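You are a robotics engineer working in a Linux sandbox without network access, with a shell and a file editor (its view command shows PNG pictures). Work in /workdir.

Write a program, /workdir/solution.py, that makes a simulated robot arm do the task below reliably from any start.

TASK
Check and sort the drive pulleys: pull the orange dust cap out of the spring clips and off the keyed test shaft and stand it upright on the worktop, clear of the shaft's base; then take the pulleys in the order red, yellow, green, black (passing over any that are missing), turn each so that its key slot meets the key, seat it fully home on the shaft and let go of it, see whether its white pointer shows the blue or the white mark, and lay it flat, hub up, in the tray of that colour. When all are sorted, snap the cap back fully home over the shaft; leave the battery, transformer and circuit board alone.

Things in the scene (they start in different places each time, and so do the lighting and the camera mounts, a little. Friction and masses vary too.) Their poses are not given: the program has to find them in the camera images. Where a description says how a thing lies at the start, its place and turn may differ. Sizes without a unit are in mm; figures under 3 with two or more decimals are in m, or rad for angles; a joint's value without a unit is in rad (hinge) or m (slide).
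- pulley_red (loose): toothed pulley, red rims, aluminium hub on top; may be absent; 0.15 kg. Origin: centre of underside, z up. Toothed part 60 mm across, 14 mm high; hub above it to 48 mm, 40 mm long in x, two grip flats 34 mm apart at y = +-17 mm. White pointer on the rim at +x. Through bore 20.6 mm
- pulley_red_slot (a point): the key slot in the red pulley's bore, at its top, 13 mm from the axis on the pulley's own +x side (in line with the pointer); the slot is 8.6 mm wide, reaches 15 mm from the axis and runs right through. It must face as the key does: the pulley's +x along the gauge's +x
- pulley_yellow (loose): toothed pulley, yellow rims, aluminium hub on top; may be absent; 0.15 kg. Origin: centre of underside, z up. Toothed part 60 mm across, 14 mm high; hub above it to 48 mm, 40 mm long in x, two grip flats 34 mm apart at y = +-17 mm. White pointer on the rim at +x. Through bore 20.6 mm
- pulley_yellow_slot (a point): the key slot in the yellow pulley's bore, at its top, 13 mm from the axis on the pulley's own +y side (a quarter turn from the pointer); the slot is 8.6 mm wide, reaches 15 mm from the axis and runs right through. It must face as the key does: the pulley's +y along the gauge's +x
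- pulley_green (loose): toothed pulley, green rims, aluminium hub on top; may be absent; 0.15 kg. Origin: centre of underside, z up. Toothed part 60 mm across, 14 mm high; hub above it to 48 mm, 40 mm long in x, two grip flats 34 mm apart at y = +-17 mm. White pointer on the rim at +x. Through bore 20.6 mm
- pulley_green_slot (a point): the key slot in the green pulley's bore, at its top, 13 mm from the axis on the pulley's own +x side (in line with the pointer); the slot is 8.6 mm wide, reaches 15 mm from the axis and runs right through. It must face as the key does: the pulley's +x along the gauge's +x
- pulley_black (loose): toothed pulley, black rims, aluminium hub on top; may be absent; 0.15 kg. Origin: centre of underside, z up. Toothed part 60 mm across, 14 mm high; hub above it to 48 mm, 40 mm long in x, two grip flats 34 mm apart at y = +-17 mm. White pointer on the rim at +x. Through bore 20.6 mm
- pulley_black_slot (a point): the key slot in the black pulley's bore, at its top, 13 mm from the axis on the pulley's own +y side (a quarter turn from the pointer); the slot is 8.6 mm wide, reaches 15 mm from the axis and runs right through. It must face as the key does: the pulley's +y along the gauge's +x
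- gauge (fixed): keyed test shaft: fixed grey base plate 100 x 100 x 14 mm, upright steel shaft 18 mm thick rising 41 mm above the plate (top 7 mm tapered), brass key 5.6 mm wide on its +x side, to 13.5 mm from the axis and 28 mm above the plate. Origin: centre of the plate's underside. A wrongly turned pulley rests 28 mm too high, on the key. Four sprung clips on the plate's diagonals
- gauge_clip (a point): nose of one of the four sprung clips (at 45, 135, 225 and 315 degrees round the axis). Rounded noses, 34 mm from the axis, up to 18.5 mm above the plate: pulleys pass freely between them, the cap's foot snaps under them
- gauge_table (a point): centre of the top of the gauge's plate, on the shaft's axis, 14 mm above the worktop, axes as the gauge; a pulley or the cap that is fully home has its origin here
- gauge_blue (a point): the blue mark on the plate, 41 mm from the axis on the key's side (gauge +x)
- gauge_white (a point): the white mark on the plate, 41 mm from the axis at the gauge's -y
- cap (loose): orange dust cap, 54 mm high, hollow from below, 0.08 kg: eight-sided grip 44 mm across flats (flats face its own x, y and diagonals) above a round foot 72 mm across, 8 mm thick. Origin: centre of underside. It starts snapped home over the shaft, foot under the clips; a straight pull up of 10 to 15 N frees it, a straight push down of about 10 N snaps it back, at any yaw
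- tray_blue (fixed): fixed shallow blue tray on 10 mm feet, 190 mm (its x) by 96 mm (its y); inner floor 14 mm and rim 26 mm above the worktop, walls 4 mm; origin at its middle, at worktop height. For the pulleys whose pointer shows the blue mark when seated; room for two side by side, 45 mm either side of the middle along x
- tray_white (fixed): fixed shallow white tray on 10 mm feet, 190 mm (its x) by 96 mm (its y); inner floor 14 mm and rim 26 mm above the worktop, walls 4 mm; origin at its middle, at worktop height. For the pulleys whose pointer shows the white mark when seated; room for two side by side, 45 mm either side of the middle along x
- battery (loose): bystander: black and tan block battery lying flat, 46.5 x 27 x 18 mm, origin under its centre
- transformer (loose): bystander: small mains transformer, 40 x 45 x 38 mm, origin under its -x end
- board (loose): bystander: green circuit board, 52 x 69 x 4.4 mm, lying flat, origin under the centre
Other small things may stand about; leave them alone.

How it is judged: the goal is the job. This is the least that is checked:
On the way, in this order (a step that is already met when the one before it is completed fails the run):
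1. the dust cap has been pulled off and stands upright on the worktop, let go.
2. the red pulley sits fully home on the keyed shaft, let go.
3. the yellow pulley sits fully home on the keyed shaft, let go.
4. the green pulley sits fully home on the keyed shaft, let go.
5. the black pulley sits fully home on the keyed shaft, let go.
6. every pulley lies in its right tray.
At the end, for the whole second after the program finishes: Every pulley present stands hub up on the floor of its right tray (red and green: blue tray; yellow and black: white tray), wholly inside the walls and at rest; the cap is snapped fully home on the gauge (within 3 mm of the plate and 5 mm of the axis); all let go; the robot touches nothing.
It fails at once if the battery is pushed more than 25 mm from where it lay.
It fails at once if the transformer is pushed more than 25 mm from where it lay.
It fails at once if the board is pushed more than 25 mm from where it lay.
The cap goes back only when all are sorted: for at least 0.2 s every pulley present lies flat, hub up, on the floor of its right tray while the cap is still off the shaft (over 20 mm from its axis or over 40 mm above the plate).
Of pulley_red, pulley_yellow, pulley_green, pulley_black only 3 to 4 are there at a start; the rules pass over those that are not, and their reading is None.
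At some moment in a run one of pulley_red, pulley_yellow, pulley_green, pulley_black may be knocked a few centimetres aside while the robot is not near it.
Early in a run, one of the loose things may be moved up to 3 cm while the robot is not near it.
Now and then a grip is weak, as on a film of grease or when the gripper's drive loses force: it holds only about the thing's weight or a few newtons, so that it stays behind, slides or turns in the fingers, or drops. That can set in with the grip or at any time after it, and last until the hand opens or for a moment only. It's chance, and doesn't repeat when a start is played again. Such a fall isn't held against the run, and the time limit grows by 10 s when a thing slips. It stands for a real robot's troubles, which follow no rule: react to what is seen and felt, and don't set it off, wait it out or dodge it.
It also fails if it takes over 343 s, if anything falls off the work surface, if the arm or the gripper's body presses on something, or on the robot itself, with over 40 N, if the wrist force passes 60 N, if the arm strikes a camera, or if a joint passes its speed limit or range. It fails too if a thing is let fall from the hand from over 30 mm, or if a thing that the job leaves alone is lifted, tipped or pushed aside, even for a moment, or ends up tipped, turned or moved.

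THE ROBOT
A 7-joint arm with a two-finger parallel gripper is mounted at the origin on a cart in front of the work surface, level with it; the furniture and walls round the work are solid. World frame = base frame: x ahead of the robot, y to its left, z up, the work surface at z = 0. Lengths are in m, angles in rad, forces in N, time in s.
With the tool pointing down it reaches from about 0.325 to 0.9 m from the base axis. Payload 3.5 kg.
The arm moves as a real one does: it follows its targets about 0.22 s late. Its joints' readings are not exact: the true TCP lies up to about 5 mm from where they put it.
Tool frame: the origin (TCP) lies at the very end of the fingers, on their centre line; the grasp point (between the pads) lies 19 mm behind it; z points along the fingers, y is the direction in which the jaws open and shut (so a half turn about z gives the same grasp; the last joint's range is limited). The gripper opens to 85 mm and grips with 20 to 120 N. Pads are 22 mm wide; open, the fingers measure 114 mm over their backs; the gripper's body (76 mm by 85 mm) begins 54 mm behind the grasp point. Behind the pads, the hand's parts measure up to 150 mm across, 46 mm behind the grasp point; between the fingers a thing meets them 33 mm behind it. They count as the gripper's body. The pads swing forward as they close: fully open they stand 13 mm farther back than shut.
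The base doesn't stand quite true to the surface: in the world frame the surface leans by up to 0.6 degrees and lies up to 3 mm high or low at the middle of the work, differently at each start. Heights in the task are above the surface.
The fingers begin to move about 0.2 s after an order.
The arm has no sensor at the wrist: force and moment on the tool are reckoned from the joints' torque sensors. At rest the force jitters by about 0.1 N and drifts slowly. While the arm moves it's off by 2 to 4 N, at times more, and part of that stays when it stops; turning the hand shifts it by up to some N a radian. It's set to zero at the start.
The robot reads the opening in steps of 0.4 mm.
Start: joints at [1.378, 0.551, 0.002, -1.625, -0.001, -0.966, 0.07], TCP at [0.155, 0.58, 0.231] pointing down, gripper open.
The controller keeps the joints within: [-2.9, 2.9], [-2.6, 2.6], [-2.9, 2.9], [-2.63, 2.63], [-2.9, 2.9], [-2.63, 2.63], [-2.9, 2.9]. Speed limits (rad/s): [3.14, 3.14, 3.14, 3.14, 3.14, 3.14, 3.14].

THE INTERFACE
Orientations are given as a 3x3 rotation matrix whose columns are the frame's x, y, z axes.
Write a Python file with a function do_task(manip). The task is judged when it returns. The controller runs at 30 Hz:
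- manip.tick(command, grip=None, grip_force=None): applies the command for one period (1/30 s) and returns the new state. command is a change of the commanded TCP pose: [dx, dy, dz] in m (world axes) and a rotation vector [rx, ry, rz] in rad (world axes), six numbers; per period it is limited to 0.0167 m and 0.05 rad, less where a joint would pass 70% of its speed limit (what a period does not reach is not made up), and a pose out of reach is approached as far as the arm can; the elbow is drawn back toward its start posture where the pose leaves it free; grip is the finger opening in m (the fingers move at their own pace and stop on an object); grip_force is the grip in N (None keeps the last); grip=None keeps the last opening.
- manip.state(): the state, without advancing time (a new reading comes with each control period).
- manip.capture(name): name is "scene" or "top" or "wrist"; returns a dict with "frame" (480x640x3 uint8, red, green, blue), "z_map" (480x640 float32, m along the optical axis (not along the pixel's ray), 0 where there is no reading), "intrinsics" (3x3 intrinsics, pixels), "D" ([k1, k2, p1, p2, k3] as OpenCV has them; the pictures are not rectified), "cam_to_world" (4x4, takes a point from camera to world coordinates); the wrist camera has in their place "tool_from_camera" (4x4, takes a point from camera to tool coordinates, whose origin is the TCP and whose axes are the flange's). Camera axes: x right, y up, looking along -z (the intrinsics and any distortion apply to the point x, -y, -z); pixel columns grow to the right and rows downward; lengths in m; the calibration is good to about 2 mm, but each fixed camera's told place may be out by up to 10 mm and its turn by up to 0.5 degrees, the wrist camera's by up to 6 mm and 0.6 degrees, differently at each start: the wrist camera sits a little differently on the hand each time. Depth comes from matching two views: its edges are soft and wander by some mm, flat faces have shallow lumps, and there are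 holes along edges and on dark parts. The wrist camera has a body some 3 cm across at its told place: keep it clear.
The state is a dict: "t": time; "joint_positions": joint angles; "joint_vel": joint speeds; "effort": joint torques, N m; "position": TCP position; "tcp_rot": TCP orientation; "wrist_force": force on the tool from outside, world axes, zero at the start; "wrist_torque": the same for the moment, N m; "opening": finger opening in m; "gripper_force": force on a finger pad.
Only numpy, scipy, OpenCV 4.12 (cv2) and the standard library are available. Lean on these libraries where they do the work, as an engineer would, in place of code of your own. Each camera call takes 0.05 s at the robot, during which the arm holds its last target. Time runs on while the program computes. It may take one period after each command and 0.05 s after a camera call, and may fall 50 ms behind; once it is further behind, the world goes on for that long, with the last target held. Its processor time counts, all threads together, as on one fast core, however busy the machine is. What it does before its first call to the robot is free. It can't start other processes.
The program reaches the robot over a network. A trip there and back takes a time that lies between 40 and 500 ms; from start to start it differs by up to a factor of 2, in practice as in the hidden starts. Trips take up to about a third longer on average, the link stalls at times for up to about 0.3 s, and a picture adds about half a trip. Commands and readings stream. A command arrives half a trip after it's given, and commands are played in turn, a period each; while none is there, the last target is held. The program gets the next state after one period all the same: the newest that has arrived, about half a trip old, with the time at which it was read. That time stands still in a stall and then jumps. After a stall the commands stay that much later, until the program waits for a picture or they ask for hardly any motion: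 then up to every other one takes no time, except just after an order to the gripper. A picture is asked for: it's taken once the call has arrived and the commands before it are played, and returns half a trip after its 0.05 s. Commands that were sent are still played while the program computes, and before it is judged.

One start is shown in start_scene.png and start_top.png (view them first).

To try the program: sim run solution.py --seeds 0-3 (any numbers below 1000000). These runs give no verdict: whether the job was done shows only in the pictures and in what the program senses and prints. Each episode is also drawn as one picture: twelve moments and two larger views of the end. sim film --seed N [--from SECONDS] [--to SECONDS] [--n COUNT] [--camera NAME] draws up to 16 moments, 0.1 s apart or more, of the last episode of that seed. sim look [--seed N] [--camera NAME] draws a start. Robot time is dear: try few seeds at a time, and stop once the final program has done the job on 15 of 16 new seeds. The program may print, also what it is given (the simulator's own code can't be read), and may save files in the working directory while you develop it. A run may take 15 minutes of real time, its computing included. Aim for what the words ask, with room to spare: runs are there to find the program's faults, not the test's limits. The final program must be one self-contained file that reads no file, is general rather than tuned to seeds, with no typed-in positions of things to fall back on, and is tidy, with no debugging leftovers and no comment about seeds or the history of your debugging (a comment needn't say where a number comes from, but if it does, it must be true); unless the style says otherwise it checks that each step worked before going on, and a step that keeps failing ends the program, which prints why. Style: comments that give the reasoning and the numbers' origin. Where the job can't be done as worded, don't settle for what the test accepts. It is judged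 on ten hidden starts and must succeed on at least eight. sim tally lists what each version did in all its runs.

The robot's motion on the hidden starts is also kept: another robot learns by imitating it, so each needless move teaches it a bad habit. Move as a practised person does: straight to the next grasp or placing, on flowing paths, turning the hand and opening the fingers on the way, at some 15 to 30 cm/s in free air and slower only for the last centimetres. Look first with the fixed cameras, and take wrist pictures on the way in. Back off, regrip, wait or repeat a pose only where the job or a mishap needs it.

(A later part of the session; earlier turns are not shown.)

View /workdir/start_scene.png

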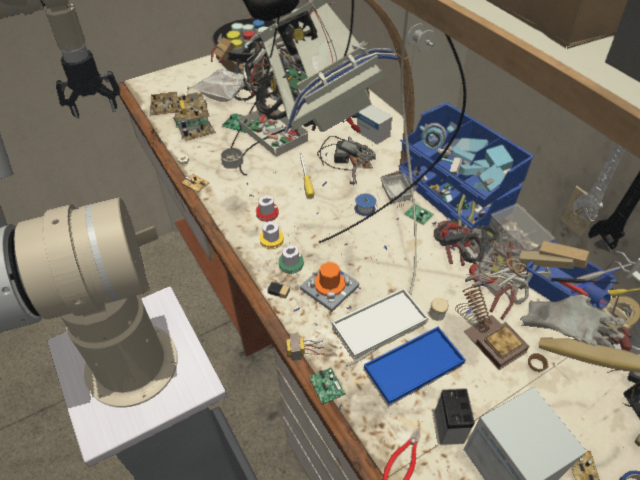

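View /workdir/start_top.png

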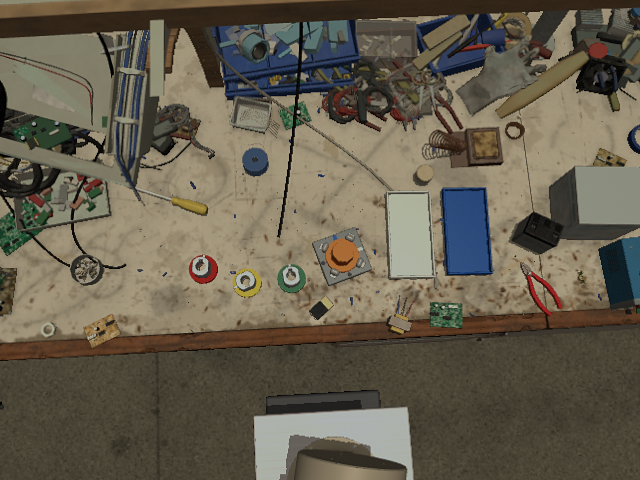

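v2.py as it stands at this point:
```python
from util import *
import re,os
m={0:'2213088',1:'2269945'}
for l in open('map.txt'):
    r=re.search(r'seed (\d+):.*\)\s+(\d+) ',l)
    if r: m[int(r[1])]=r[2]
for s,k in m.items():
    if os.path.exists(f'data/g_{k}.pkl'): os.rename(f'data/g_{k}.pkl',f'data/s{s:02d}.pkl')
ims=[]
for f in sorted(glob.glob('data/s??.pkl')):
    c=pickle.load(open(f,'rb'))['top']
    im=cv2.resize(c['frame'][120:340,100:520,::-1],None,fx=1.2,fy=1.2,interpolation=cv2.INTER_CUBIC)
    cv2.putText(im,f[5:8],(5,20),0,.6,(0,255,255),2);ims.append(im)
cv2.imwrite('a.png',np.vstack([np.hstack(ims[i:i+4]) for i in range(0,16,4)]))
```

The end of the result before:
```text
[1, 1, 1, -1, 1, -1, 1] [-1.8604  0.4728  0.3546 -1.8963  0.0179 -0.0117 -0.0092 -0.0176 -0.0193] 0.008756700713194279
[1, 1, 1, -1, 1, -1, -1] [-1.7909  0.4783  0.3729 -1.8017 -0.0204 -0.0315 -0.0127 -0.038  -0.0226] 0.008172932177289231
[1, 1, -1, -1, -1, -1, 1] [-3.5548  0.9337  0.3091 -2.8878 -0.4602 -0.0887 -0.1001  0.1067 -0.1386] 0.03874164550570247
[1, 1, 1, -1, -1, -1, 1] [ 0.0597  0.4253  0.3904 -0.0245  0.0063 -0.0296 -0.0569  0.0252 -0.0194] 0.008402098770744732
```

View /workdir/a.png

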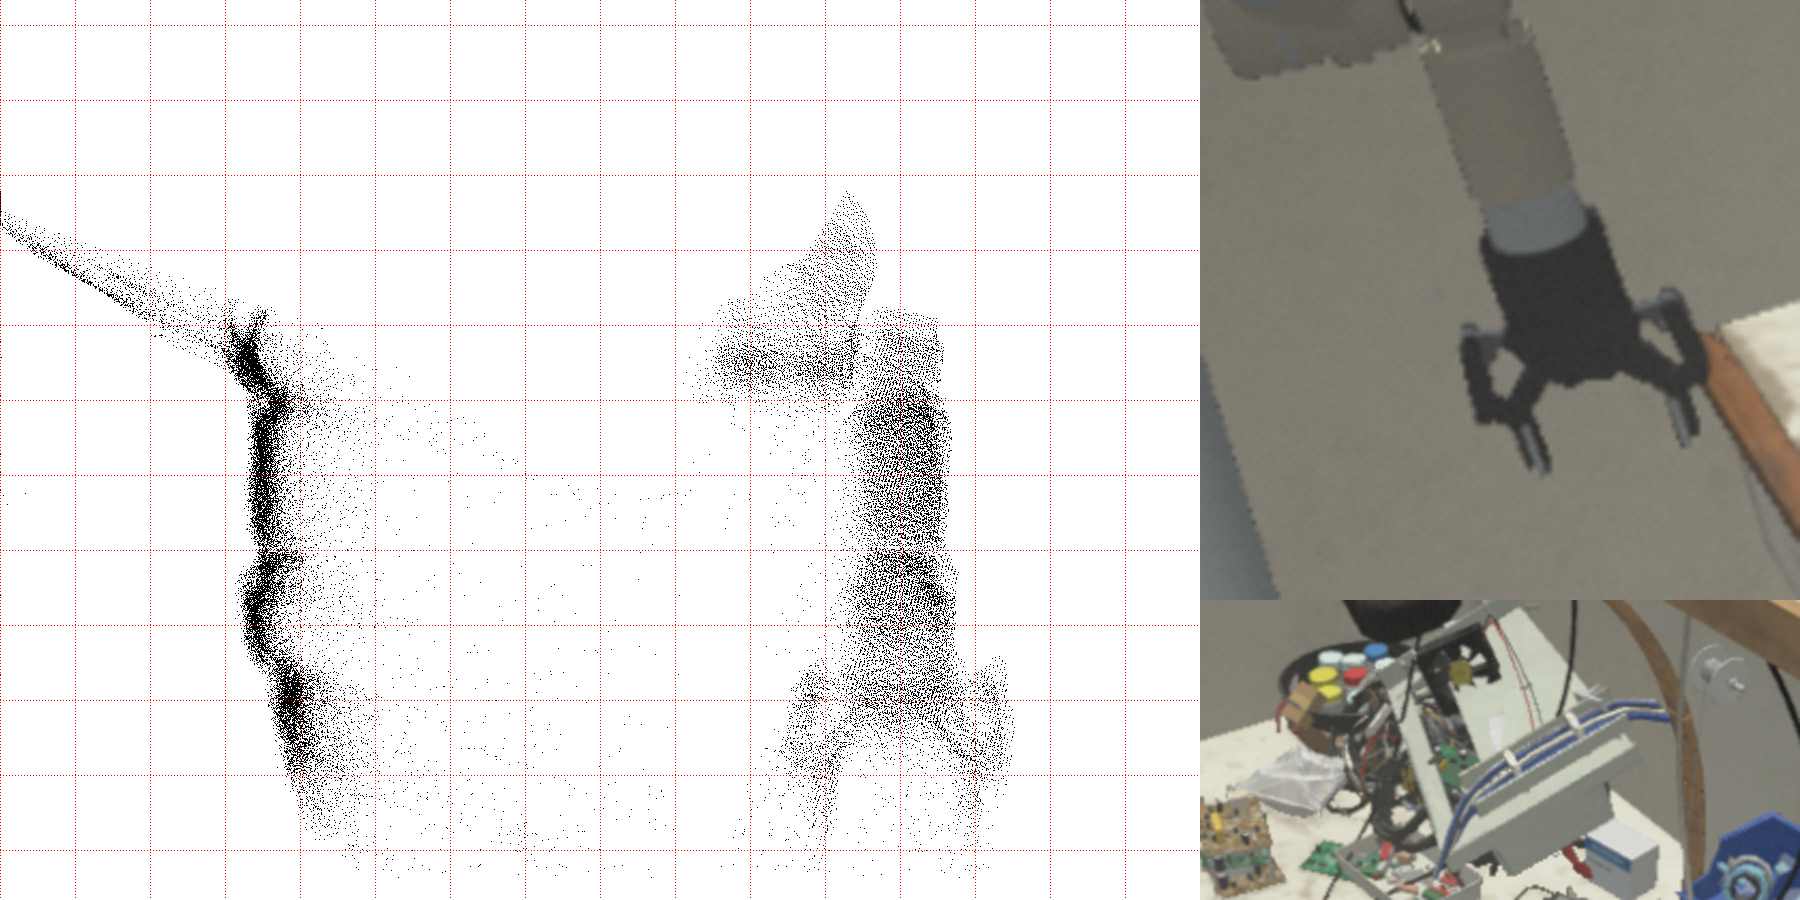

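```bash
cd /workdir; cat > part1.py <<'E'
"""Check and sort the drive pulleys.

The fixed cameras give the layout to about a centimetre.  Everything finer comes from
one wrist picture on the way in to each grasp or placing.  The bore has only 1.3 mm of
play on the shaft, less than the errors of the arm and of the camera mount, so the held
part and the gauge are measured in the same picture, where those errors cancel.

Lengths are in m and angles in rad; a pose is a 4x4 matrix.
"""
from collections import namedtuple

import cv2
import numpy as np
from scipy import ndimage
from scipy.optimize import least_squares
from scipy.spatial import cKDTree
from scipy.spatial.transform import Rotation

cv2.setNumThreads(1)        # all threads are charged to the program, so more gain nothing

# ---------------------------------------------------------------- sizes from the task
# Pulley and cap are both a round foot with a post on it.  post_radius is the mean over
# flats and corners; width is what the jaws close on.
Shape = namedtuple("Shape", "foot_radius foot_height post_radius height width")
PULLEY = Shape(0.030, 0.014, 0.019, 0.048, 0.034)
CAP = Shape(0.036, 0.008, 0.0226, 0.054, 0.044)
HUB_RADIUS, BORE_RADIUS = 0.020, 0.0103
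PLATE_HALF, PLATE_HEIGHT, SHAFT_HEIGHT, MARK_RADIUS = 0.050, 0.014, 0.041, 0.041
MARK_ANGLE = {"blue": 0.0, "white": -np.pi / 2}
TRAY_HALF, TRAY_FLOOR, TRAY_RIM, TRAY_WALL, TRAY_SLOT = (0.095, 0.048), 0.014, 0.026, 0.004, 0.045
# Where the key slot is, as an angle from the pointer; in the order of the job.
SLOT_ANGLE = {"red": 0.0, "yellow": np.pi / 2, "green": 0.0, "black": np.pi / 2}

UP = np.array([0.0, 0.0, 1.0])


# ---------------------------------------------------------------- geometry
def make_pose(position, rotation=np.eye(3)):
    pose = np.eye(4)
    pose[:3, :3], pose[:3, 3] = rotation, position
    return pose


def rot(vector):
    return Rotation.from_rotvec(vector).as_matrix()


def upright(position, yaw=0.0):
    return make_pose(position, rot(yaw * UP))


def raised(pose, height):
    return make_pose(height * UP) @ pose


def apply(pose, points):
    return points @ pose[:3, :3].T + pose[:3, 3]


def inv(pose):
    return np.linalg.inv(pose)


def wrap(angle, period=2 * np.pi):
    return (angle + period / 2) % period - period / 2


def yaw_of(pose):
    """Turn about the vertical that is left when the tilt is taken out."""
    return np.arctan2(pose[1, 0] - pose[0, 1], pose[0, 0] + pose[1, 1])


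def tilt_of(pose):
    return np.arccos(np.clip(pose[2, 2], -1, 1))


def polar(radius, angle, height):
    return np.stack(np.broadcast_arrays(radius * np.cos(angle), radius * np.sin(angle), height), -1)


def angles(count):
    return np.arange(count) * 2 * np.pi / count


def line(start, end, count):
    """Edge samples along a straight line: rows of point and tangent."""
    start, end = np.array(start, float), np.array(end, float)
    tangent = (end - start) / np.linalg.norm(end - start)
    return np.hstack([np.linspace(start, end, count), np.tile(tangent, (count, 1))])


def arc(radius, angle, height):
    """Edge samples on a circle about the z axis: rows of point and tangent."""
    return np.hstack([polar(radius, angle, height), polar(1.0, angle + np.pi / 2, 0.0)])


def behind_post(points, eye, radius, height):
    """Which points a round post on the z axis hides from the eye."""
    sight = (eye - points)[..., :2] * ((height - points[..., 2]) / (eye[2] - points[..., 2]))[..., None]
    along = np.clip(-np.sum(points[..., :2] * sight, -1) / (np.sum(sight ** 2, -1) + 1e-12), 0, 1)
    return np.linalg.norm(points[..., :2] + along[..., None] * sight, axis=-1) < radius


# ---------------------------------------------------------------- pictures
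class View:
    """One picture together with the pose of the camera that took it."""

    _rays = {}

    def __init__(self, shot, pose):
        self.image = shot["frame"].astype(np.float32)
        self.depth = np.asarray(shot["z_map"], np.float32)
        self.K, self.D = np.asarray(shot["intrinsics"], float), np.asarray(shot["D"], float)
        self.pose = pose

    @property
    def eye(self):
        return self.pose[:3, 3]

    def distance(self, points):
        """Distance along the optical axis, as the depth map has it."""
        return (self.eye - points) @ self.pose[:3, 2]

    def project(self, points):
        local = (points - self.eye) @ self.pose[:3, :3]
        x, y = -local[..., 0] / local[..., 2], local[..., 1] / local[..., 2]
        k1, k2, p1, p2, k3 = self.D
        r2 = x * x + y * y
        gain = 1 + r2 * (k1 + r2 * (k2 + r2 * k3))
        u = x * gain + 2 * p1 * x * y + p2 * (r2 + 2 * x * x)
        v = y * gain + p1 * (r2 + 2 * y * y) + 2 * p2 * x * y
        return np.stack([self.K[0, 0] * u + self.K[0, 2], self.K[1, 1] * v + self.K[1, 2]], -1)

    @staticmethod
    def sample(image, pixels, mode=cv2.INTER_LINEAR):
        """Values at pixels of any shape; zero outside the picture."""
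        grid = pixels.reshape(pixels.shape[0], -1, 2).astype(np.float32)
        if grid.size == 0:
            return np.zeros(pixels.shape[:-1] + image.shape[2:])
        return cv2.remap(image, grid, None, mode).reshape(pixels.shape[:-1] + image.shape[2:])

    def colour(self, points):
        return self.sample(self.image, self.project(points))

    def cloud(self):
        """World point of every second pixel, NaN where there is no depth."""
        key = self.K.tobytes()
        if key not in self._rays:
            rows, cols = self.depth.shape
            pixels = np.stack(np.meshgrid(np.arange(0.0, cols, 2), np.arange(0.0, rows, 2)), -1)
            flat = cv2.undistortPoints(pixels.reshape(-1, 1, 2), self.K, self.D).reshape(pixels.shape)
            self._rays[key] = np.dstack([flat[..., 0], -flat[..., 1], -np.ones(flat.shape[:2])])
        depth = self.depth[::2, ::2]
        return apply(self.pose, self._rays[key] * np.where(depth > 0, depth, np.nan)[..., None])


def hsv(rgb):
    """Hue in degrees, saturation 0..1 and value 0..255 of colours of any shape."""
    rgb = np.asarray(rgb, np.float32)
    return np.moveaxis(cv2.cvtColor(rgb.reshape(-1, 1, 3), cv2.COLOR_RGB2HSV).reshape(rgb.shape), -1, 0)


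def fit_plane(points):
    """z = a x + b y + c through the bulk of the points; returns (a, b, c)."""
    design = np.c_[points[:, :2], np.ones(len(points))]
    plane = np.array([0.0, 0.0, np.median(points[:, 2])])
    for limit in (0.012, 0.007, 0.004, 0.003):
        near = np.abs(points[:, 2] - design @ plane) < limit
        plane = np.linalg.lstsq(design[near], points[near, 2], rcond=None)[0]
    return plane


def camera_shift(view):
    """Correction to the wrist camera's told place, from the fully open fingers.

    The view is in tool coordinates.  Each pad shows the camera a light metal strip: at
    x = 11 mm (half the pad's width) and symmetric in y.  The 17 mm that its tip stands
    behind the TCP, and the 46.7 mm from the centre line, were measured in wrist pictures.
    """
    cloud, grey = view.cloud(), view.image[::2, ::2].mean(-1)
    strips = []
    for side in (-1, 1):
        pad = ((np.abs(cloud[..., 2] + 0.033) < 0.011) & (cloud[..., 0] > -0.001)
               & (np.abs(side * cloud[..., 1] - 0.047) < 0.012))
        if pad.sum() < 20:
            return np.zeros(3)
        light = grey > np.mean(np.percentile(grey[pad], (15, 85)))
        strips.append(np.median(cloud[pad & light], axis=0))
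    x, y = np.mean(strips, axis=0)[:2]
    # The tip is where the black rubber beside the strips ends.
    z = np.arange(-0.030, -0.005, 0.0002)
    beside = np.array([[(x, y + side * 0.0432, along) for along in z] for side in (-1, 1)])
    brightening = ndimage.gaussian_filter1d(view.colour(beside).mean((0, 2)), 2, order=1)
    return np.array([0.011 - x, -y, -0.017 - z[np.argmax(brightening)]])


# ---------------------------------------------------------------- models for fitting
# Each takes the eye in the thing's frame and returns the edges that show from there and
# points on its level faces.  Where a wall faces the eye, its outline is the lower edge.
def foot_outline(shape, eye):
    angle = angles(72)
    facing = polar(1.0, angle, 0.0) @ eye > shape.foot_radius
    edges = arc(shape.foot_radius, angle, np.where(facing, 0.0, shape.foot_height))
    return edges[~behind_post(edges[:, :3], eye, shape.post_radius + 0.002, shape.height)]


def pulley_model(eye):
    half = np.arcsin(PULLEY.width / 2 / HUB_RADIUS)
    ends = np.linspace(-half, half, 14)[1:-1]
    hub = np.vstack([arc(HUB_RADIUS, np.r_[ends, ends + np.pi], 0.0),
                     line((0.008, 0.017, 0), (-0.008, 0.017, 0), 7),
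                     line((-0.008, -0.017, 0), (0.008, -0.017, 0), 7)])
    facing = np.sum(np.cross(hub[:, 3:], UP) * (eye - hub[:, :3]), -1) > 0
    hub[:, 2] = np.where(facing, PULLEY.foot_height, PULLEY.height)
    # The pointer measures 4 mm across in wrist pictures.
    pointer = np.vstack([line((0.022, y, 0.0143), (0.0285, y, 0.0143), 8) for y in (-0.002, 0.002)])
    pointer = pointer[~behind_post(pointer[:, :3], eye, HUB_RADIUS + 0.0005, PULLEY.height)]
    rim = polar(0.025, angles(72), PULLEY.foot_height)
    rim = rim[~behind_post(rim, eye, HUB_RADIUS + 0.003, PULLEY.height)]
    return (np.vstack([foot_outline(PULLEY, eye), hub, pointer]),
            np.vstack([rim, polar(0.0145, angles(60), PULLEY.height)]))


def cap_model(eye):
    flat = line((CAP.width / 2, -0.007, 0), (CAP.width / 2, 0.007, 0), 6)
    grip = np.vstack([(flat.reshape(-1, 3) @ rot(turn * UP).T).reshape(-1, 6) for turn in angles(8)])
    grip = grip[np.sum(np.cross(grip[:, 3:], UP) * (eye - grip[:, :3]), -1) < 0]
    grip[:, 2] = CAP.height
    foot = polar(0.030, angles(72), CAP.foot_height)
    foot = foot[~behind_post(foot, eye, CAP.post_radius + 0.004, CAP.height)]
    top = polar(np.array([[0.008], [0.016]]), angles(30), CAP.height).reshape(-1, 3)
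    return np.vstack([foot_outline(CAP, eye), grip]), np.vstack([foot, top])


def gauge_model(eye):
    """Origin at the centre of the plate's top.  Marks and bevel as measured in wrist pictures."""
    edges, faces = [], []
    for quarter, turn in enumerate(angles(4)):
        turned = rot(turn * UP)
        facing = turned[:, 0] @ eye > PLATE_HALF
        x, z = (PLATE_HALF, -PLATE_HEIGHT + 0.001) if facing else (PLATE_HALF - 0.0005, -0.001)
        side = [line((x, -0.044, z), (x, 0.044, z), 24)]
        if quarter in (0, 3):
            side += [line((0.036, y, 0.0004), (0.046, y, 0.0004), 8) for y in (-0.004, 0.004)]
            side += [line((r, -0.003, 0.0004), (r, 0.003, 0.0004), 8) for r in (0.034, 0.048)]
        edges.append((np.vstack(side).reshape(-1, 3) @ turned.T).reshape(-1, 6))
        faces.append(np.array([(r, y, 0.0) for r in (0.039, 0.042, 0.045)
                               for y in np.r_[-0.018:-0.006:5j, 0.006:0.018:5j]]) @ turned.T)
    # The worktop round the plate steadies the tilt.
    worktop = polar(np.array([[0.085], [0.100]]), angles(60), -PLATE_HEIGHT).reshape(-1, 3)
    return np.vstack(edges), np.vstack(faces + [worktop])


def tray_model(_eye):
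    x, y = TRAY_HALF
    corners = [(x, y, TRAY_RIM), (-x, y, TRAY_RIM), (-x, -y, TRAY_RIM), (x, -y, TRAY_RIM)]
    return np.vstack([line(corners[i - 1], corners[i], 22)[1:-1] for i in range(4)]), np.zeros((0, 3))


def fit_model(view, pose, model, reaches=(7, 4, 2.5), free=range(6)):
    """Move a pose until the model's edges and faces lie on those in the picture.

    Each round looks for colour edges up to `reach` pixels across the model's and takes a
    robust least-squares step in the `free` ones of x, y, z and the three turns.  Depth is
    used only if z is free.  Returns the pose and the share of edges that were matched.
    """
    free, use_depth = list(free), 2 in free
    if use_depth:
        nearest = cv2.erode(np.where(view.depth > 0, view.depth, np.float32(9)), np.ones((5, 5), np.uint8))
    for reach in reaches:
        edges, faces = model(apply(inv(pose), view.eye))
        points, tangents = apply(pose, edges[:, :3]), edges[:, 3:] @ pose[:3, :3].T
        pixels = view.project(points)
        shows = np.all((pixels > 9) & (pixels < np.array(view.depth.shape[::-1]) - 10), -1)
        if use_depth:   # a thing's own wall is at most 14 mm nearer; more is something in front
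            shows &= view.sample(nearest, pixels, cv2.INTER_NEAREST) > view.distance(points) - 0.020
        if shows.sum() < 20:
            return pose, 0.0
        points, tangents, pixels = points[shows], tangents[shows], pixels[shows]
        flow = np.stack([view.project(points + 1e-4 * axis) - pixels for axis in np.eye(3)], -1) / 1e-4
        along = np.einsum("nij,nj->ni", flow, tangents)
        along /= np.linalg.norm(along, axis=-1, keepdims=True)
        across = along[:, ::-1] * (1, -1)

        steps = np.arange(-reach - 1, reach + 1.01, 0.5)
        track = pixels[:, None] + steps[:, None] * across[:, None]
        profile = sum(view.sample(view.image, track + k * along[:, None]) for k in (-1, 0, 1)) / 3
        contrast = np.linalg.norm(profile[:, 2:] - profile[:, :-2], axis=-1)
        steps, rows = steps[1:-1], np.arange(len(points))
        # Of the local peaks prefer the near ones, so that shadows' edges do not win.
        peak = (contrast[:, 1:-1] >= contrast[:, :-2]) & (contrast[:, 1:-1] >= contrast[:, 2:])
        merit = peak * np.sqrt(contrast[:, 1:-1]) * np.exp(-0.5 * (steps[1:-1] / reach) ** 2)
        best = np.argmax(merit, axis=1) + 1
        before, at, after = (contrast[rows, best + k] for k in (-1, 0, 1))
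        offset = steps[best] + 0.25 * (before - after) / np.minimum(before - 2 * at + after, -1e-6)
        found = (merit.max(axis=1) > 0) & (at > 4)

        # Rows are in pixels; a millimetre of depth, which is the noisier, counts as one.
        gradient = np.einsum("ni,nij->nj", across, flow)[found]
        where, error = points[found], offset[found]
        if use_depth:
            faces, normal = apply(pose, faces), pose[:3, 2]
            depth = view.sample(view.depth, view.project(faces), cv2.INTER_NEAREST)
            gap = (faces - view.eye) @ normal * (depth / view.distance(faces) - 1)
            near = (depth > 0) & (np.abs(gap) < 0.001 * (reach + 1))
            gradient = np.vstack([gradient, np.tile(1e3 * normal, (near.sum(), 1))])
            where, error = np.vstack([where, faces[near]]), np.r_[error, 1e3 * gap[near]]
        design = np.hstack([gradient, np.cross(where - pose[:3, 3], gradient)])[:, free]
        damping = np.diag(np.repeat([100.0, 10.0], 3)[free] ** 2)
        step, weight = np.zeros(6), np.ones(len(error))
        for scale in (0.5, 0.35, 0.25, 0.25):
            step[free] = np.linalg.solve(design.T @ (design * weight[:, None]) + damping,
                                         design.T @ (weight * error))
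            left = error - design @ step[free]
            weight = 1 / (1 + (left / (scale * reach)) ** 2)
        pose = make_pose(pose[:3, 3] + step[:3], rot(step[3:]) @ pose[:3, :3])
    return pose, np.sum(np.abs(left[:found.sum()]) < 1.0) / len(points)


def fit_shape(points, pose, shape):
    """Lay the foot-and-post shape into depth points; returns the pose and the share on it."""
    def moved(x):
        return pose @ make_pose(x[:3] / 1e3, rot([x[3] / 40, x[4] / 40, 0.0]))

    def gaps(x):
        local = apply(inv(moved(x)), points)
        r, z = np.hypot(local[:, 0], local[:, 1]), local[:, 2]
        solids = []
        for radius, height in ((shape.foot_radius, shape.foot_height), (shape.post_radius, shape.height)):
            side, end = r - radius, np.abs(z - height / 2) - height / 2
            solids.append(np.hypot(np.maximum(side, 0), np.maximum(end, 0))
                          + np.minimum(np.maximum(side, end), 0))
        gap = np.minimum(*solids)
        return 1e3 * (np.maximum(gap, BORE_RADIUS - r) if shape is PULLEY else gap)

    points = points[::1 + len(points) // 500]
    result = least_squares(gaps, np.zeros(5), loss="cauchy", f_scale=1.5, x_scale=5.0,
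                           max_nfev=25, ftol=1e-3)
    return moved(result.x), np.mean(np.abs(result.fun) < 2.5)


# ---------------------------------------------------------------- recognising things
def name_of(view, pose, shape):
    """'cap', a pulley's colour or None, going by the colours where the shape would lie."""
    eye = apply(inv(pose), view.eye)
    ring = polar(shape.foot_radius - 0.005, angles(48), shape.foot_height)
    ring = ring[~behind_post(ring, eye, shape.post_radius + 0.003, shape.height)]
    if len(ring) < 8:
        return None
    hue, sat, value = hsv(view.colour(apply(pose, ring)))
    top = view.colour(apply(pose, polar(0.0145, angles(24), shape.height)))
    top_hue, top_sat, top_value = hsv(np.median(top, axis=0))
    # The bands are wide, since the cameras' colours change much with the light.
    if shape is CAP:
        return "cap" if 8 < top_hue < 50 and top_sat > 0.4 and np.mean(sat > 0.35) > 0.3 else None
    if top_sat > 0.3:
        return None
    shares = {"red": np.mean((np.abs(wrap(hue, 360)) < 20) & (sat > 0.35)),
              "yellow": np.mean((hue > 28) & (hue < 75) & (sat > 0.38)),
              "green": np.mean((hue > 95) & (hue < 185) & (sat > 0.2)),
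              "black": np.mean((value < 0.5 * top_value) & (sat * value < 0.1 * top_value))}
    name = max(("red", "yellow", "green"), key=shares.get)
    name = name if shares[name] > 0.5 else "black"
    return name if shares[name] > 0.5 else None


def turn_to_pointer(view, pose):
    """Turn a pulley's pose so that x runs along its pointer; also tells whether that showed.

    A pointer that does not show must be behind the hub, so x then points away from the eye.
    """
    eye, angle = apply(inv(pose), view.eye), angles(180)
    ring = polar(np.array([[0.0235], [0.026], [0.028]]), angle, PULLEY.foot_height)
    shows = ~behind_post(ring, eye, HUB_RADIUS - 0.001, PULLEY.height)
    white = np.log(view.colour(apply(pose, ring)).min(-1) + 20)
    white = (white + np.roll(white, 1, 1) + np.roll(white, -1, 1)) / 3
    # A stripe is whiter than the rim 12 degrees to both sides; a shadow's edge is not.
    stripe = white - np.maximum(np.roll(white, 6, 1), np.roll(white, -6, 1))
    score = np.sum(stripe * shows, 0) / np.maximum(shows.sum(0), 2)
    seen = score.max() > 0.2
    turn = angle[np.argmax(score)] if seen else np.arctan2(-eye[1], -eye[0])
    return pose @ upright((0, 0, 0), turn), seen


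def turn_to_flats(points, pose):
    """Turn the cap's pose so that x faces a flat: the way its top is narrowest."""
    local = apply(inv(pose), points)
    top = local[(np.abs(local[:, 2] - CAP.height) < 0.003) & (np.hypot(local[:, 0], local[:, 1]) < 0.028)]
    if len(top) < 20:
        return pose
    angle = angles(192)
    extent = np.percentile(top @ polar(1.0, angle, 0.0).T, 99, axis=0)
    return pose @ upright((0, 0, 0), angle[np.argmin(extent.reshape(8, -1).sum(0))])


def turn_to_marks(view, centre):
    """Pose of the gauge at a known centre: x along the blue mark, with the white one at -y."""
    angle = angles(180)
    colour = view.colour(centre + polar(np.array([[0.041], [0.043], [0.045]]), angle, 0.0)).mean(0) + 20
    score = 0.0
    for mark, signal in (("blue", np.log(colour[:, 2] / colour[:, 0])), ("white", np.log(colour.min(-1)))):
        signal = ndimage.uniform_filter1d(signal, 5, mode="wrap")
        stripe = signal - np.maximum(np.roll(signal, 7), np.roll(signal, -7))
        score = score + np.roll(stripe.clip(0, 1), -round(MARK_ANGLE[mark] / angle[1])) * (
            2 if mark == "blue" else 1)
    return upright(centre, angle[np.argmax(score)])


def measure(view, points, guess, name):
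    """Exact pose of the named thing from a wrist picture and a rough pose, or None."""
    shape = CAP if name == "cap" else PULLEY
    pose = guess
    for margin in (0.010, 0.004):
        local = apply(inv(pose), points)
        near = points[(np.hypot(local[:, 0], local[:, 1]) < shape.foot_radius + margin)
                      & (local[:, 2] > 0.005) & (local[:, 2] < shape.height + 2 * margin)]
        if len(near) < 100:
            return None
        pose, share = fit_shape(near, pose, shape)
    if share < 0.6 or name_of(view, pose, shape) != name:
        return None
    if shape is CAP:
        pose, matched = fit_model(view, turn_to_flats(near, pose), cap_model, (4, 2.5))
    else:
        pose, seen = turn_to_pointer(view, pose)
        if not seen:
            return Sighting(pose, False)
        pose, matched = fit_model(view, pose, pulley_model, (4, 2.5))
    return Sighting(pose, True) if matched > 0.4 else None


Sighting = namedtuple("Sighting", "pose exact")


def find_below(view, cloud, name, near, worktop):
    """Look for the named thing among all that stands up in a wrist picture, nearest first."""
    shape = CAP if name == "cap" else PULLEY
    points = cloud[np.isfinite(cloud[..., 2])]
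    labels, count = ndimage.label(cloud[..., 2] > worktop + 0.035)      # higher than a tray's rim
    guesses = []
    for label in np.flatnonzero(np.bincount(labels.ravel(), minlength=count + 1)[1:] > 120) + 1:
        blob = cloud[labels == label]
        height = np.percentile(blob[:, 2], 90)
        top = blob[blob[:, 2] > height - 0.008]
        guesses.append(np.r_[np.percentile(top[:, :2], (2, 98), axis=0).mean(0), height - shape.height])
    for guess in sorted(guesses, key=lambda g: np.linalg.norm((g - near)[:2]))[:4]:
        sighting = measure(view, points, make_pose(guess), name)
        if sighting:
            return sighting
    return None


# ---------------------------------------------------------------- the fixed cameras
def in_reach(points):
    """Within the arm's reach with the tool down, and in front of it."""
    radius = np.hypot(points[..., 0], points[..., 1])
    return (radius > 0.3) & (radius < 0.9) & (points[..., 0] > 0.2)


def levelling(view):
    """The motion that puts the worktop, as this camera sees it, at z = 0."""
    cloud = view.cloud()[::2, ::2]
    points = cloud[in_reach(cloud) & (np.abs(cloud[..., 2]) < 0.03)]
    a, b, c = fit_plane(points)
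    x, y = np.median(points[:, :2], axis=0)
    return make_pose((x, y, 0)) @ make_pose((0, 0, 0), rot([-b, a, 0])) @ make_pose((-x, -y, -a * x - b * y - c))


def spot_things(view):
    """Poses of the cap and the pulleys that a levelled fixed camera shows, by name."""
    cloud = view.cloud()
    valid = np.isfinite(cloud[..., 2])
    height = (cv2.GaussianBlur(np.where(valid, cloud[..., 2], 0.0), (0, 0), 2)
              / (cv2.GaussianBlur(valid.astype(float), (0, 0), 2) + 1e-6))
    summits = (height == ndimage.maximum_filter(height, 9)) & (height > 0.024) & (height < 0.10)
    things, merits = {}, {}
    for row, col in np.argwhere(summits):
        window = np.s_[max(row - 8, 0):row + 9, max(col - 8, 0):col + 9]
        patch = cloud[window][valid[window]]
        top = patch[patch[:, 2] > 0.85 * height[row, col]]
        if not 8 < len(top) < 170 or not in_reach(top.mean(0)):
            continue
        summit = np.median(top[:, 2])
        for shape, model in ((PULLEY, pulley_model), (CAP, cap_model)):
            # It stands on the worktop, or 14 mm up on the plate or in a tray; soft depth reads low.
            base = PLATE_HEIGHT if summit > shape.height + 0.003 else 0.0
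            ray = top.mean(0) - view.eye
            pose = make_pose(view.eye + ray * (base + shape.height - view.eye[2]) / ray[2] - shape.height * UP)
            if name_of(view, pose, shape) is None:
                continue
            pose, matched = fit_model(view, pose, lambda eye: (model(eye)[0], None), (3, 2, 1.5), (0, 1))
            name = name_of(view, pose, shape)
            if name and matched > merits.get(name, 0.55):
                merits[name] = matched
                things[name] = pose if shape is CAP else turn_to_pointer(view, pose)[0]
    return things


class Plan:
    """The worktop seen from straight above, in 4 mm cells, from a levelled fixed camera."""

    CELL = 0.004

    def __init__(self, view):
        self.view = view
        x, y = np.meshgrid(np.arange(0.2, 0.9, self.CELL), np.arange(-0.7, 0.7, self.CELL), indexing="ij")
        self.points = np.dstack([x, y, np.zeros_like(x)])
        heights = np.nan_to_num(view.cloud()[..., 2], nan=1.0).astype(np.float32)
        self.heights = cv2.medianBlur(heights, 3)

    def at(self, level):
        """Colour and measured height along the sight lines through the cells at this level."""
        pixels = self.view.project(self.points + level * UP)
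        return View.sample(self.view.image, pixels), View.sample(self.heights, pixels / 2)

    def tray(self, name):
        """Pose of the tray of this colour: the best plain, raised rectangle of a tray's size."""
        colour, height = self.at(0.020)
        hue, sat, value = hsv(colour)
        if name == "blue":
            mask = (np.abs(hue - 220) < 25) & (sat > 0.35)
        else:
            mask = (sat < 0.3) & (value > 0.85 * np.median(value[in_reach(self.points) & (np.abs(height) < 0.004)]))
        mask &= (height > 0.008) & (height < 0.035)
        mask = cv2.morphologyEx(mask.astype(np.uint8), cv2.MORPH_OPEN,
                                cv2.getStructuringElement(cv2.MORPH_ELLIPSE, (11, 11)))
        labels, count = ndimage.label(mask)
        best, least = None, 0.04
        for label in range(1, count + 1):
            centre, size, turn = cv2.minAreaRect(self.points[labels == label][:, :2].astype(np.float32))
            misfit = np.abs(np.sort(size)[::-1] - 2 * np.array(TRAY_HALF)).max()
            if misfit < least:
                best, least = upright((*centre, 0), np.radians(turn + 90 * (size[1] > size[0]))), misfit
        return None if best is None else fit_model(self.view, best, tray_model, (4, 3, 2), (0, 1, 5))[0]

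    def room(self):
        """Distance from each cell to the nearest thing, and to the nearest speck of litter."""
        colour, height = self.at(0.0)
        raised_up = np.abs(cv2.blur(height, (3, 3))) > 0.006
        bare = np.median(colour[in_reach(self.points) & ~raised_up], axis=0)
        ratio = np.log((colour + 10) / (bare + 10))
        # Flat things (the board, wires) do not show in depth, but are dark or of another hue.
        odd = (ratio.mean(-1) < -0.6) | (ratio[..., 1:].max(-1) - ratio[..., 0] > 0.25)
        labels, _ = ndimage.label(odd, np.ones((3, 3)))
        big = odd & (np.bincount(labels.ravel())[labels] > 12)
        return [self.CELL * ndimage.distance_transform_edt(~mask) for mask in (raised_up | big, odd)]

    def tall_things(self):
        """Search tree of all that is higher than the loose things, filled in down to their height."""
        cloud = self.view.cloud()
        smooth = np.abs(cloud[..., 2] - self.heights) < 0.01
        # The robot's own cart and shoulder are nearer than x = 0.33; the shelf is above 0.5 m.
        tops = cloud[smooth & (cloud[..., 0] > 0.33) & (cloud[..., 2] > 0.085) & (cloud[..., 2] < 0.5)]
        filled = np.vstack([tops] + [tops[tops[:, 2] > z] * (1, 1, 0) + z * UP for z in np.arange(0.08, 0.5, 0.02)])
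        return cKDTree(np.unique(np.round(filled / 0.008), axis=0) * 0.008)
E
cat > t1.py <<'E'
from part1 import *
import pickle,glob,time
def draw(im,v,pose,model,k,off,col=(255,0,255)):
    e=model(apply(inv(pose),v.eye))[0]
    for u in v.project(apply(pose,e[:,:3])): cv2.circle(im,tuple(np.round(((u-off)+.5)*k-.5).astype(int).tolist()),0,col,-1)
if __name__=='__main__':
  for cam in['top','scene']:
    ims=[]
    for f in sorted(glob.glob('data/s??.pkl')):
        d=pickle.load(open(f,'rb'));t0=time.time()
        v=View(d[cam],d[cam]['cam_to_world']);v.pose=levelling(v)@v.pose;t1=time.time()
        th=spot_things(v);t2=time.time()
        off=np.array([100,120] if cam=='top' else [100,150]);k=1.2
        im=cv2.resize(d[cam]['frame'][off[1]:off[1]+220,100:520,::-1],None,fx=k,fy=k,interpolation=cv2.INTER_CUBIC)
        def arrow(p,L,n):
            u=((v.project(apply(p,np.array([[.032,0,.014],[L,0,.014]])))-off)*k).astype(int);cv2.line(im,tuple(u[0].tolist()),tuple(u[1].tolist()),(255,0,255),1);cv2.putText(im,n,tuple(u[1].tolist()),0,.45,(255,255,255))
        for n,p in th.items():
            if n!='cap': arrow(p,.06,n)
        if cam=='top':
            pl=Plan(v);g=turn_to_marks(v,th['cap'][:3,3]);arrow(g,.08,'g')
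            for n in('blue','white'): draw(im,v,pl.tray(n),tray_model,k,off,(0,0,255))
            r=pl.room();tree=pl.tall_things()
            for u in((v.project(pl.points[(r[0]>.05)&(r[1]>.038)])-off)*k).astype(int)[::3]: cv2.circle(im,tuple(u.tolist()),0,(0,255,0))
            w=View(d['wrist'],d['wrist']['tool_from_camera']);print(np.round(camera_shift(w)*1e3,1),end=' ')
        print(f,{n:np.round(p[:3,3]*1e3).astype(int).tolist() for n,p in sorted(th.items())},np.round([t1-t0,t2-t1,time.time()-t2],2))
        ims.append(im)
    cv2.imwrite('a.png' if cam=='top' else 'b.png',np.vstack([np.hstack(ims[i:i+4]) for i in range(0,16,4)]))
E
OMP_NUM_THREADS=1 python3 t1.py
```

View /workdir/a.png

```text
[ 3.4 -2.4  3.2] data/s00.pkl {'black': [670, 239, 0], 'cap': [514, -42, 14], 'green': [402, 182, 0], 'red': [364, 279, 0], 'yellow': [425, 383, 0]} [0.02 0.06 0.13]
[2.6 3.7 1.8] data/s01.pkl {'black': [593, 153, 0], 'cap': [438, -10, 14], 'green': [554, 397, 0], 'red': [411, 115, 0], 'yellow': [427, 218, 0]} [0.01 0.05 0.11]
[ 4.9 -1.  -1.2] data/s02.pkl {'black': [430, 151, 0], 'cap': [460, 690, 14], 'green': [530, 286, 0], 'red': [675, 222, 0], 'yellow': [415, 355, 0]} [0.01 0.06 0.13]
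[-0.2 -0.5  3.4] data/s03.pkl {'black': [426, 372, 0], 'cap': [488, -34, 14], 'green': [482, 266, 0], 'red': [387, 171, 0], 'yellow': [547, 344, 0]} [0.01 0.06 0.12]
[-0.9 -0.5 -3.8] data/s04.pkl {'cap': [564, -48, 14], 'green': [428, 335, 0], 'red': [493, 235, 0], 'yellow': [440, 134, 0]} [0.   0.04 0.12]
[-3.6 -1.7 -2.8] data/s05.pkl {'black': [445, 86, 0], 'cap': [497, -32, 14], 'green': [509, 182, 0], 'red': [485, 277, 0], 'yellow': [441, 359, 0]} [0.01 0.05 0.12]
[ 0.4 -2.2  5. ] data/s06.pkl {'black': [507, 209, 0], 'cap': [532, -10, 14], 'green': [557, 295, 0], 'red': [330, 363, 0]} [0.01 0.04 0.12]
[0.6 1.4 2. ] data/s07.pkl {'black': [550, 391, 0], 'cap': [485, -2, 14], 'green': [375, 353, 0], 'red': [572, 177, 0], 'yellow': [504, 244, 0]} [0.01 0.05 0.11]
[1.4 1.7 3. ] data/s08.pkl {'black': [383, 196, 0], 'cap': [475, 1, 14], 'green': [495, 302, 0], 'red': [361, 298, 0], 'yellow': [475, 203, 0]} [0.   0.04 0.11]
[ 0.  -2.8  2.8] data/s09.pkl {'black': [376, 308, 0], 'cap': [517, -8, 14], 'green': [422, 119, 0], 'red': [470, 333, 0], 'yellow': [603, 143, 0]} [0.01 0.06 0.13]
[ 3.9  3.4 -1.8] data/s10.pkl {'black': [564, 191, 0], 'cap': [450, 3, 14], 'green': [426, 133, 0], 'red': [490, 259, 0], 'yellow': [388, 252, 0]} [0.01 0.05 0.11]
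[ 5.1 -1.7 -1.4] data/s11.pkl {'black': [477, 280, 0], 'cap': [426, 12, 14], 'green': [327, 320, 0], 'yellow': [482, 147, 0]} [0.01 0.04 0.13]
[-2.  -0.   4.2] data/s12.pkl {'black': [469, 318, 0], 'cap': [528, -11, 14], 'red': [509, 235, 0], 'yellow': [540, 387, 0]} [0.   0.04 0.12]
[ 0.1 -3.4  3.8] data/s13.pkl {'black': [415, 235, 0], 'cap': [563, -50, 14], 'green': [487, 306, 0], 'red': [458, 83, 0], 'yellow': [544, 170, 0]} [0.01 0.05 0.12]
[ 3.  -1.8  1.4] data/s14.pkl {'black': [483, 342, 0], 'cap': [495, 1, 14], 'green': [661, 263, 0], 'red': [509, 248, 0], 'yellow': [563, 394, 0]} [0.01 0.06 0.12]
[-0.7  5.2  4. ] data/s15.pkl {'black': [499, 163, 0], 'cap': [568, -26, 14], 'green': [361, 231, 0], 'red': [387, 341, 0], 'yellow': [488, 310, 0]} [0.01 0.06 0.13]
data/s00.pkl {'cap': [506, -43, 14], 'red': [354, 276, 0], 'yellow': [416, 382, 0]} [0.01 0.03 0.  ]
data/s01.pkl {'black': [604, 142, 0], 'cap': [449, -18, 14], 'red': [416, 96, 0], 'yellow': [438, 211, 0]} [0.01 0.05 0.  ]
data/s02.pkl {'cap': [446, -1, 14], 'red': [660, 219, 0], 'yellow': [400, 351, 0]} [0.   0.04 0.  ]
data/s03.pkl {'cap': [486, -25, 14], 'green': [481, 274, 0], 'red': [386, 180, 0]} [0.   0.03 0.  ]
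data/s04.pkl {'cap': [564, -47, 14], 'red': [490, 236, 0], 'yellow': [438, 134, 0]} [0.   0.03 0.  ]
data/s05.pkl {'black': [446, 87, 0], 'cap': [498, -30, 14], 'green': [500, 174, 0], 'red': [482, 279, 0], 'yellow': [439, 361, 0]} [0.   0.04 0.  ]
data/s06.pkl {'cap': [534, -2, 14], 'green': [560, 302, 0], 'red': [329, 358, 0]} [0.   0.03 0.  ]
data/s07.pkl {'cap': [475, -1, 14], 'red': [564, 176, 0]} [0.   0.03 0.  ]
data/s08.pkl {'black': [395, 198, 0], 'cap': [488, 2, 14], 'red': [367, 287, 0], 'yellow': [486, 201, 0]} [0.   0.03 0.  ]
data/s09.pkl {'cap': [499, -6, 14], 'green': [408, 119, 0], 'red': [453, 334, 0], 'yellow': [588, 143, 0]} [0.   0.03 0.  ]
data/s10.pkl {'cap': [455, 5, 14], 'green': [431, 136, 0], 'red': [496, 261, 0], 'yellow': [393, 254, 0]} [0.   0.03 0.  ]
data/s11.pkl {'black': [479, 280, 0], 'cap': [428, 11, 14], 'yellow': [477, 140, 0]} [0.   0.03 0.  ]
data/s12.pkl {'cap': [532, -19, 14]} [0.   0.02 0.  ]
data/s13.pkl {'black': [406, 232, 0], 'cap': [554, -54, 14], 'red': [450, 79, 0], 'yellow': [536, 167, 0]} [0.   0.03 0.  ]
data/s14.pkl {'cap': [492, 1, 14], 'red': [508, 248, 0]} [0.   0.03 0.  ]
data/s15.pkl {'black': [502, 156, 0], 'cap': [569, -35, 14], 'green': [364, 223, 0], 'red': [390, 334, 0]} [0.   0.04 0.  ]
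```

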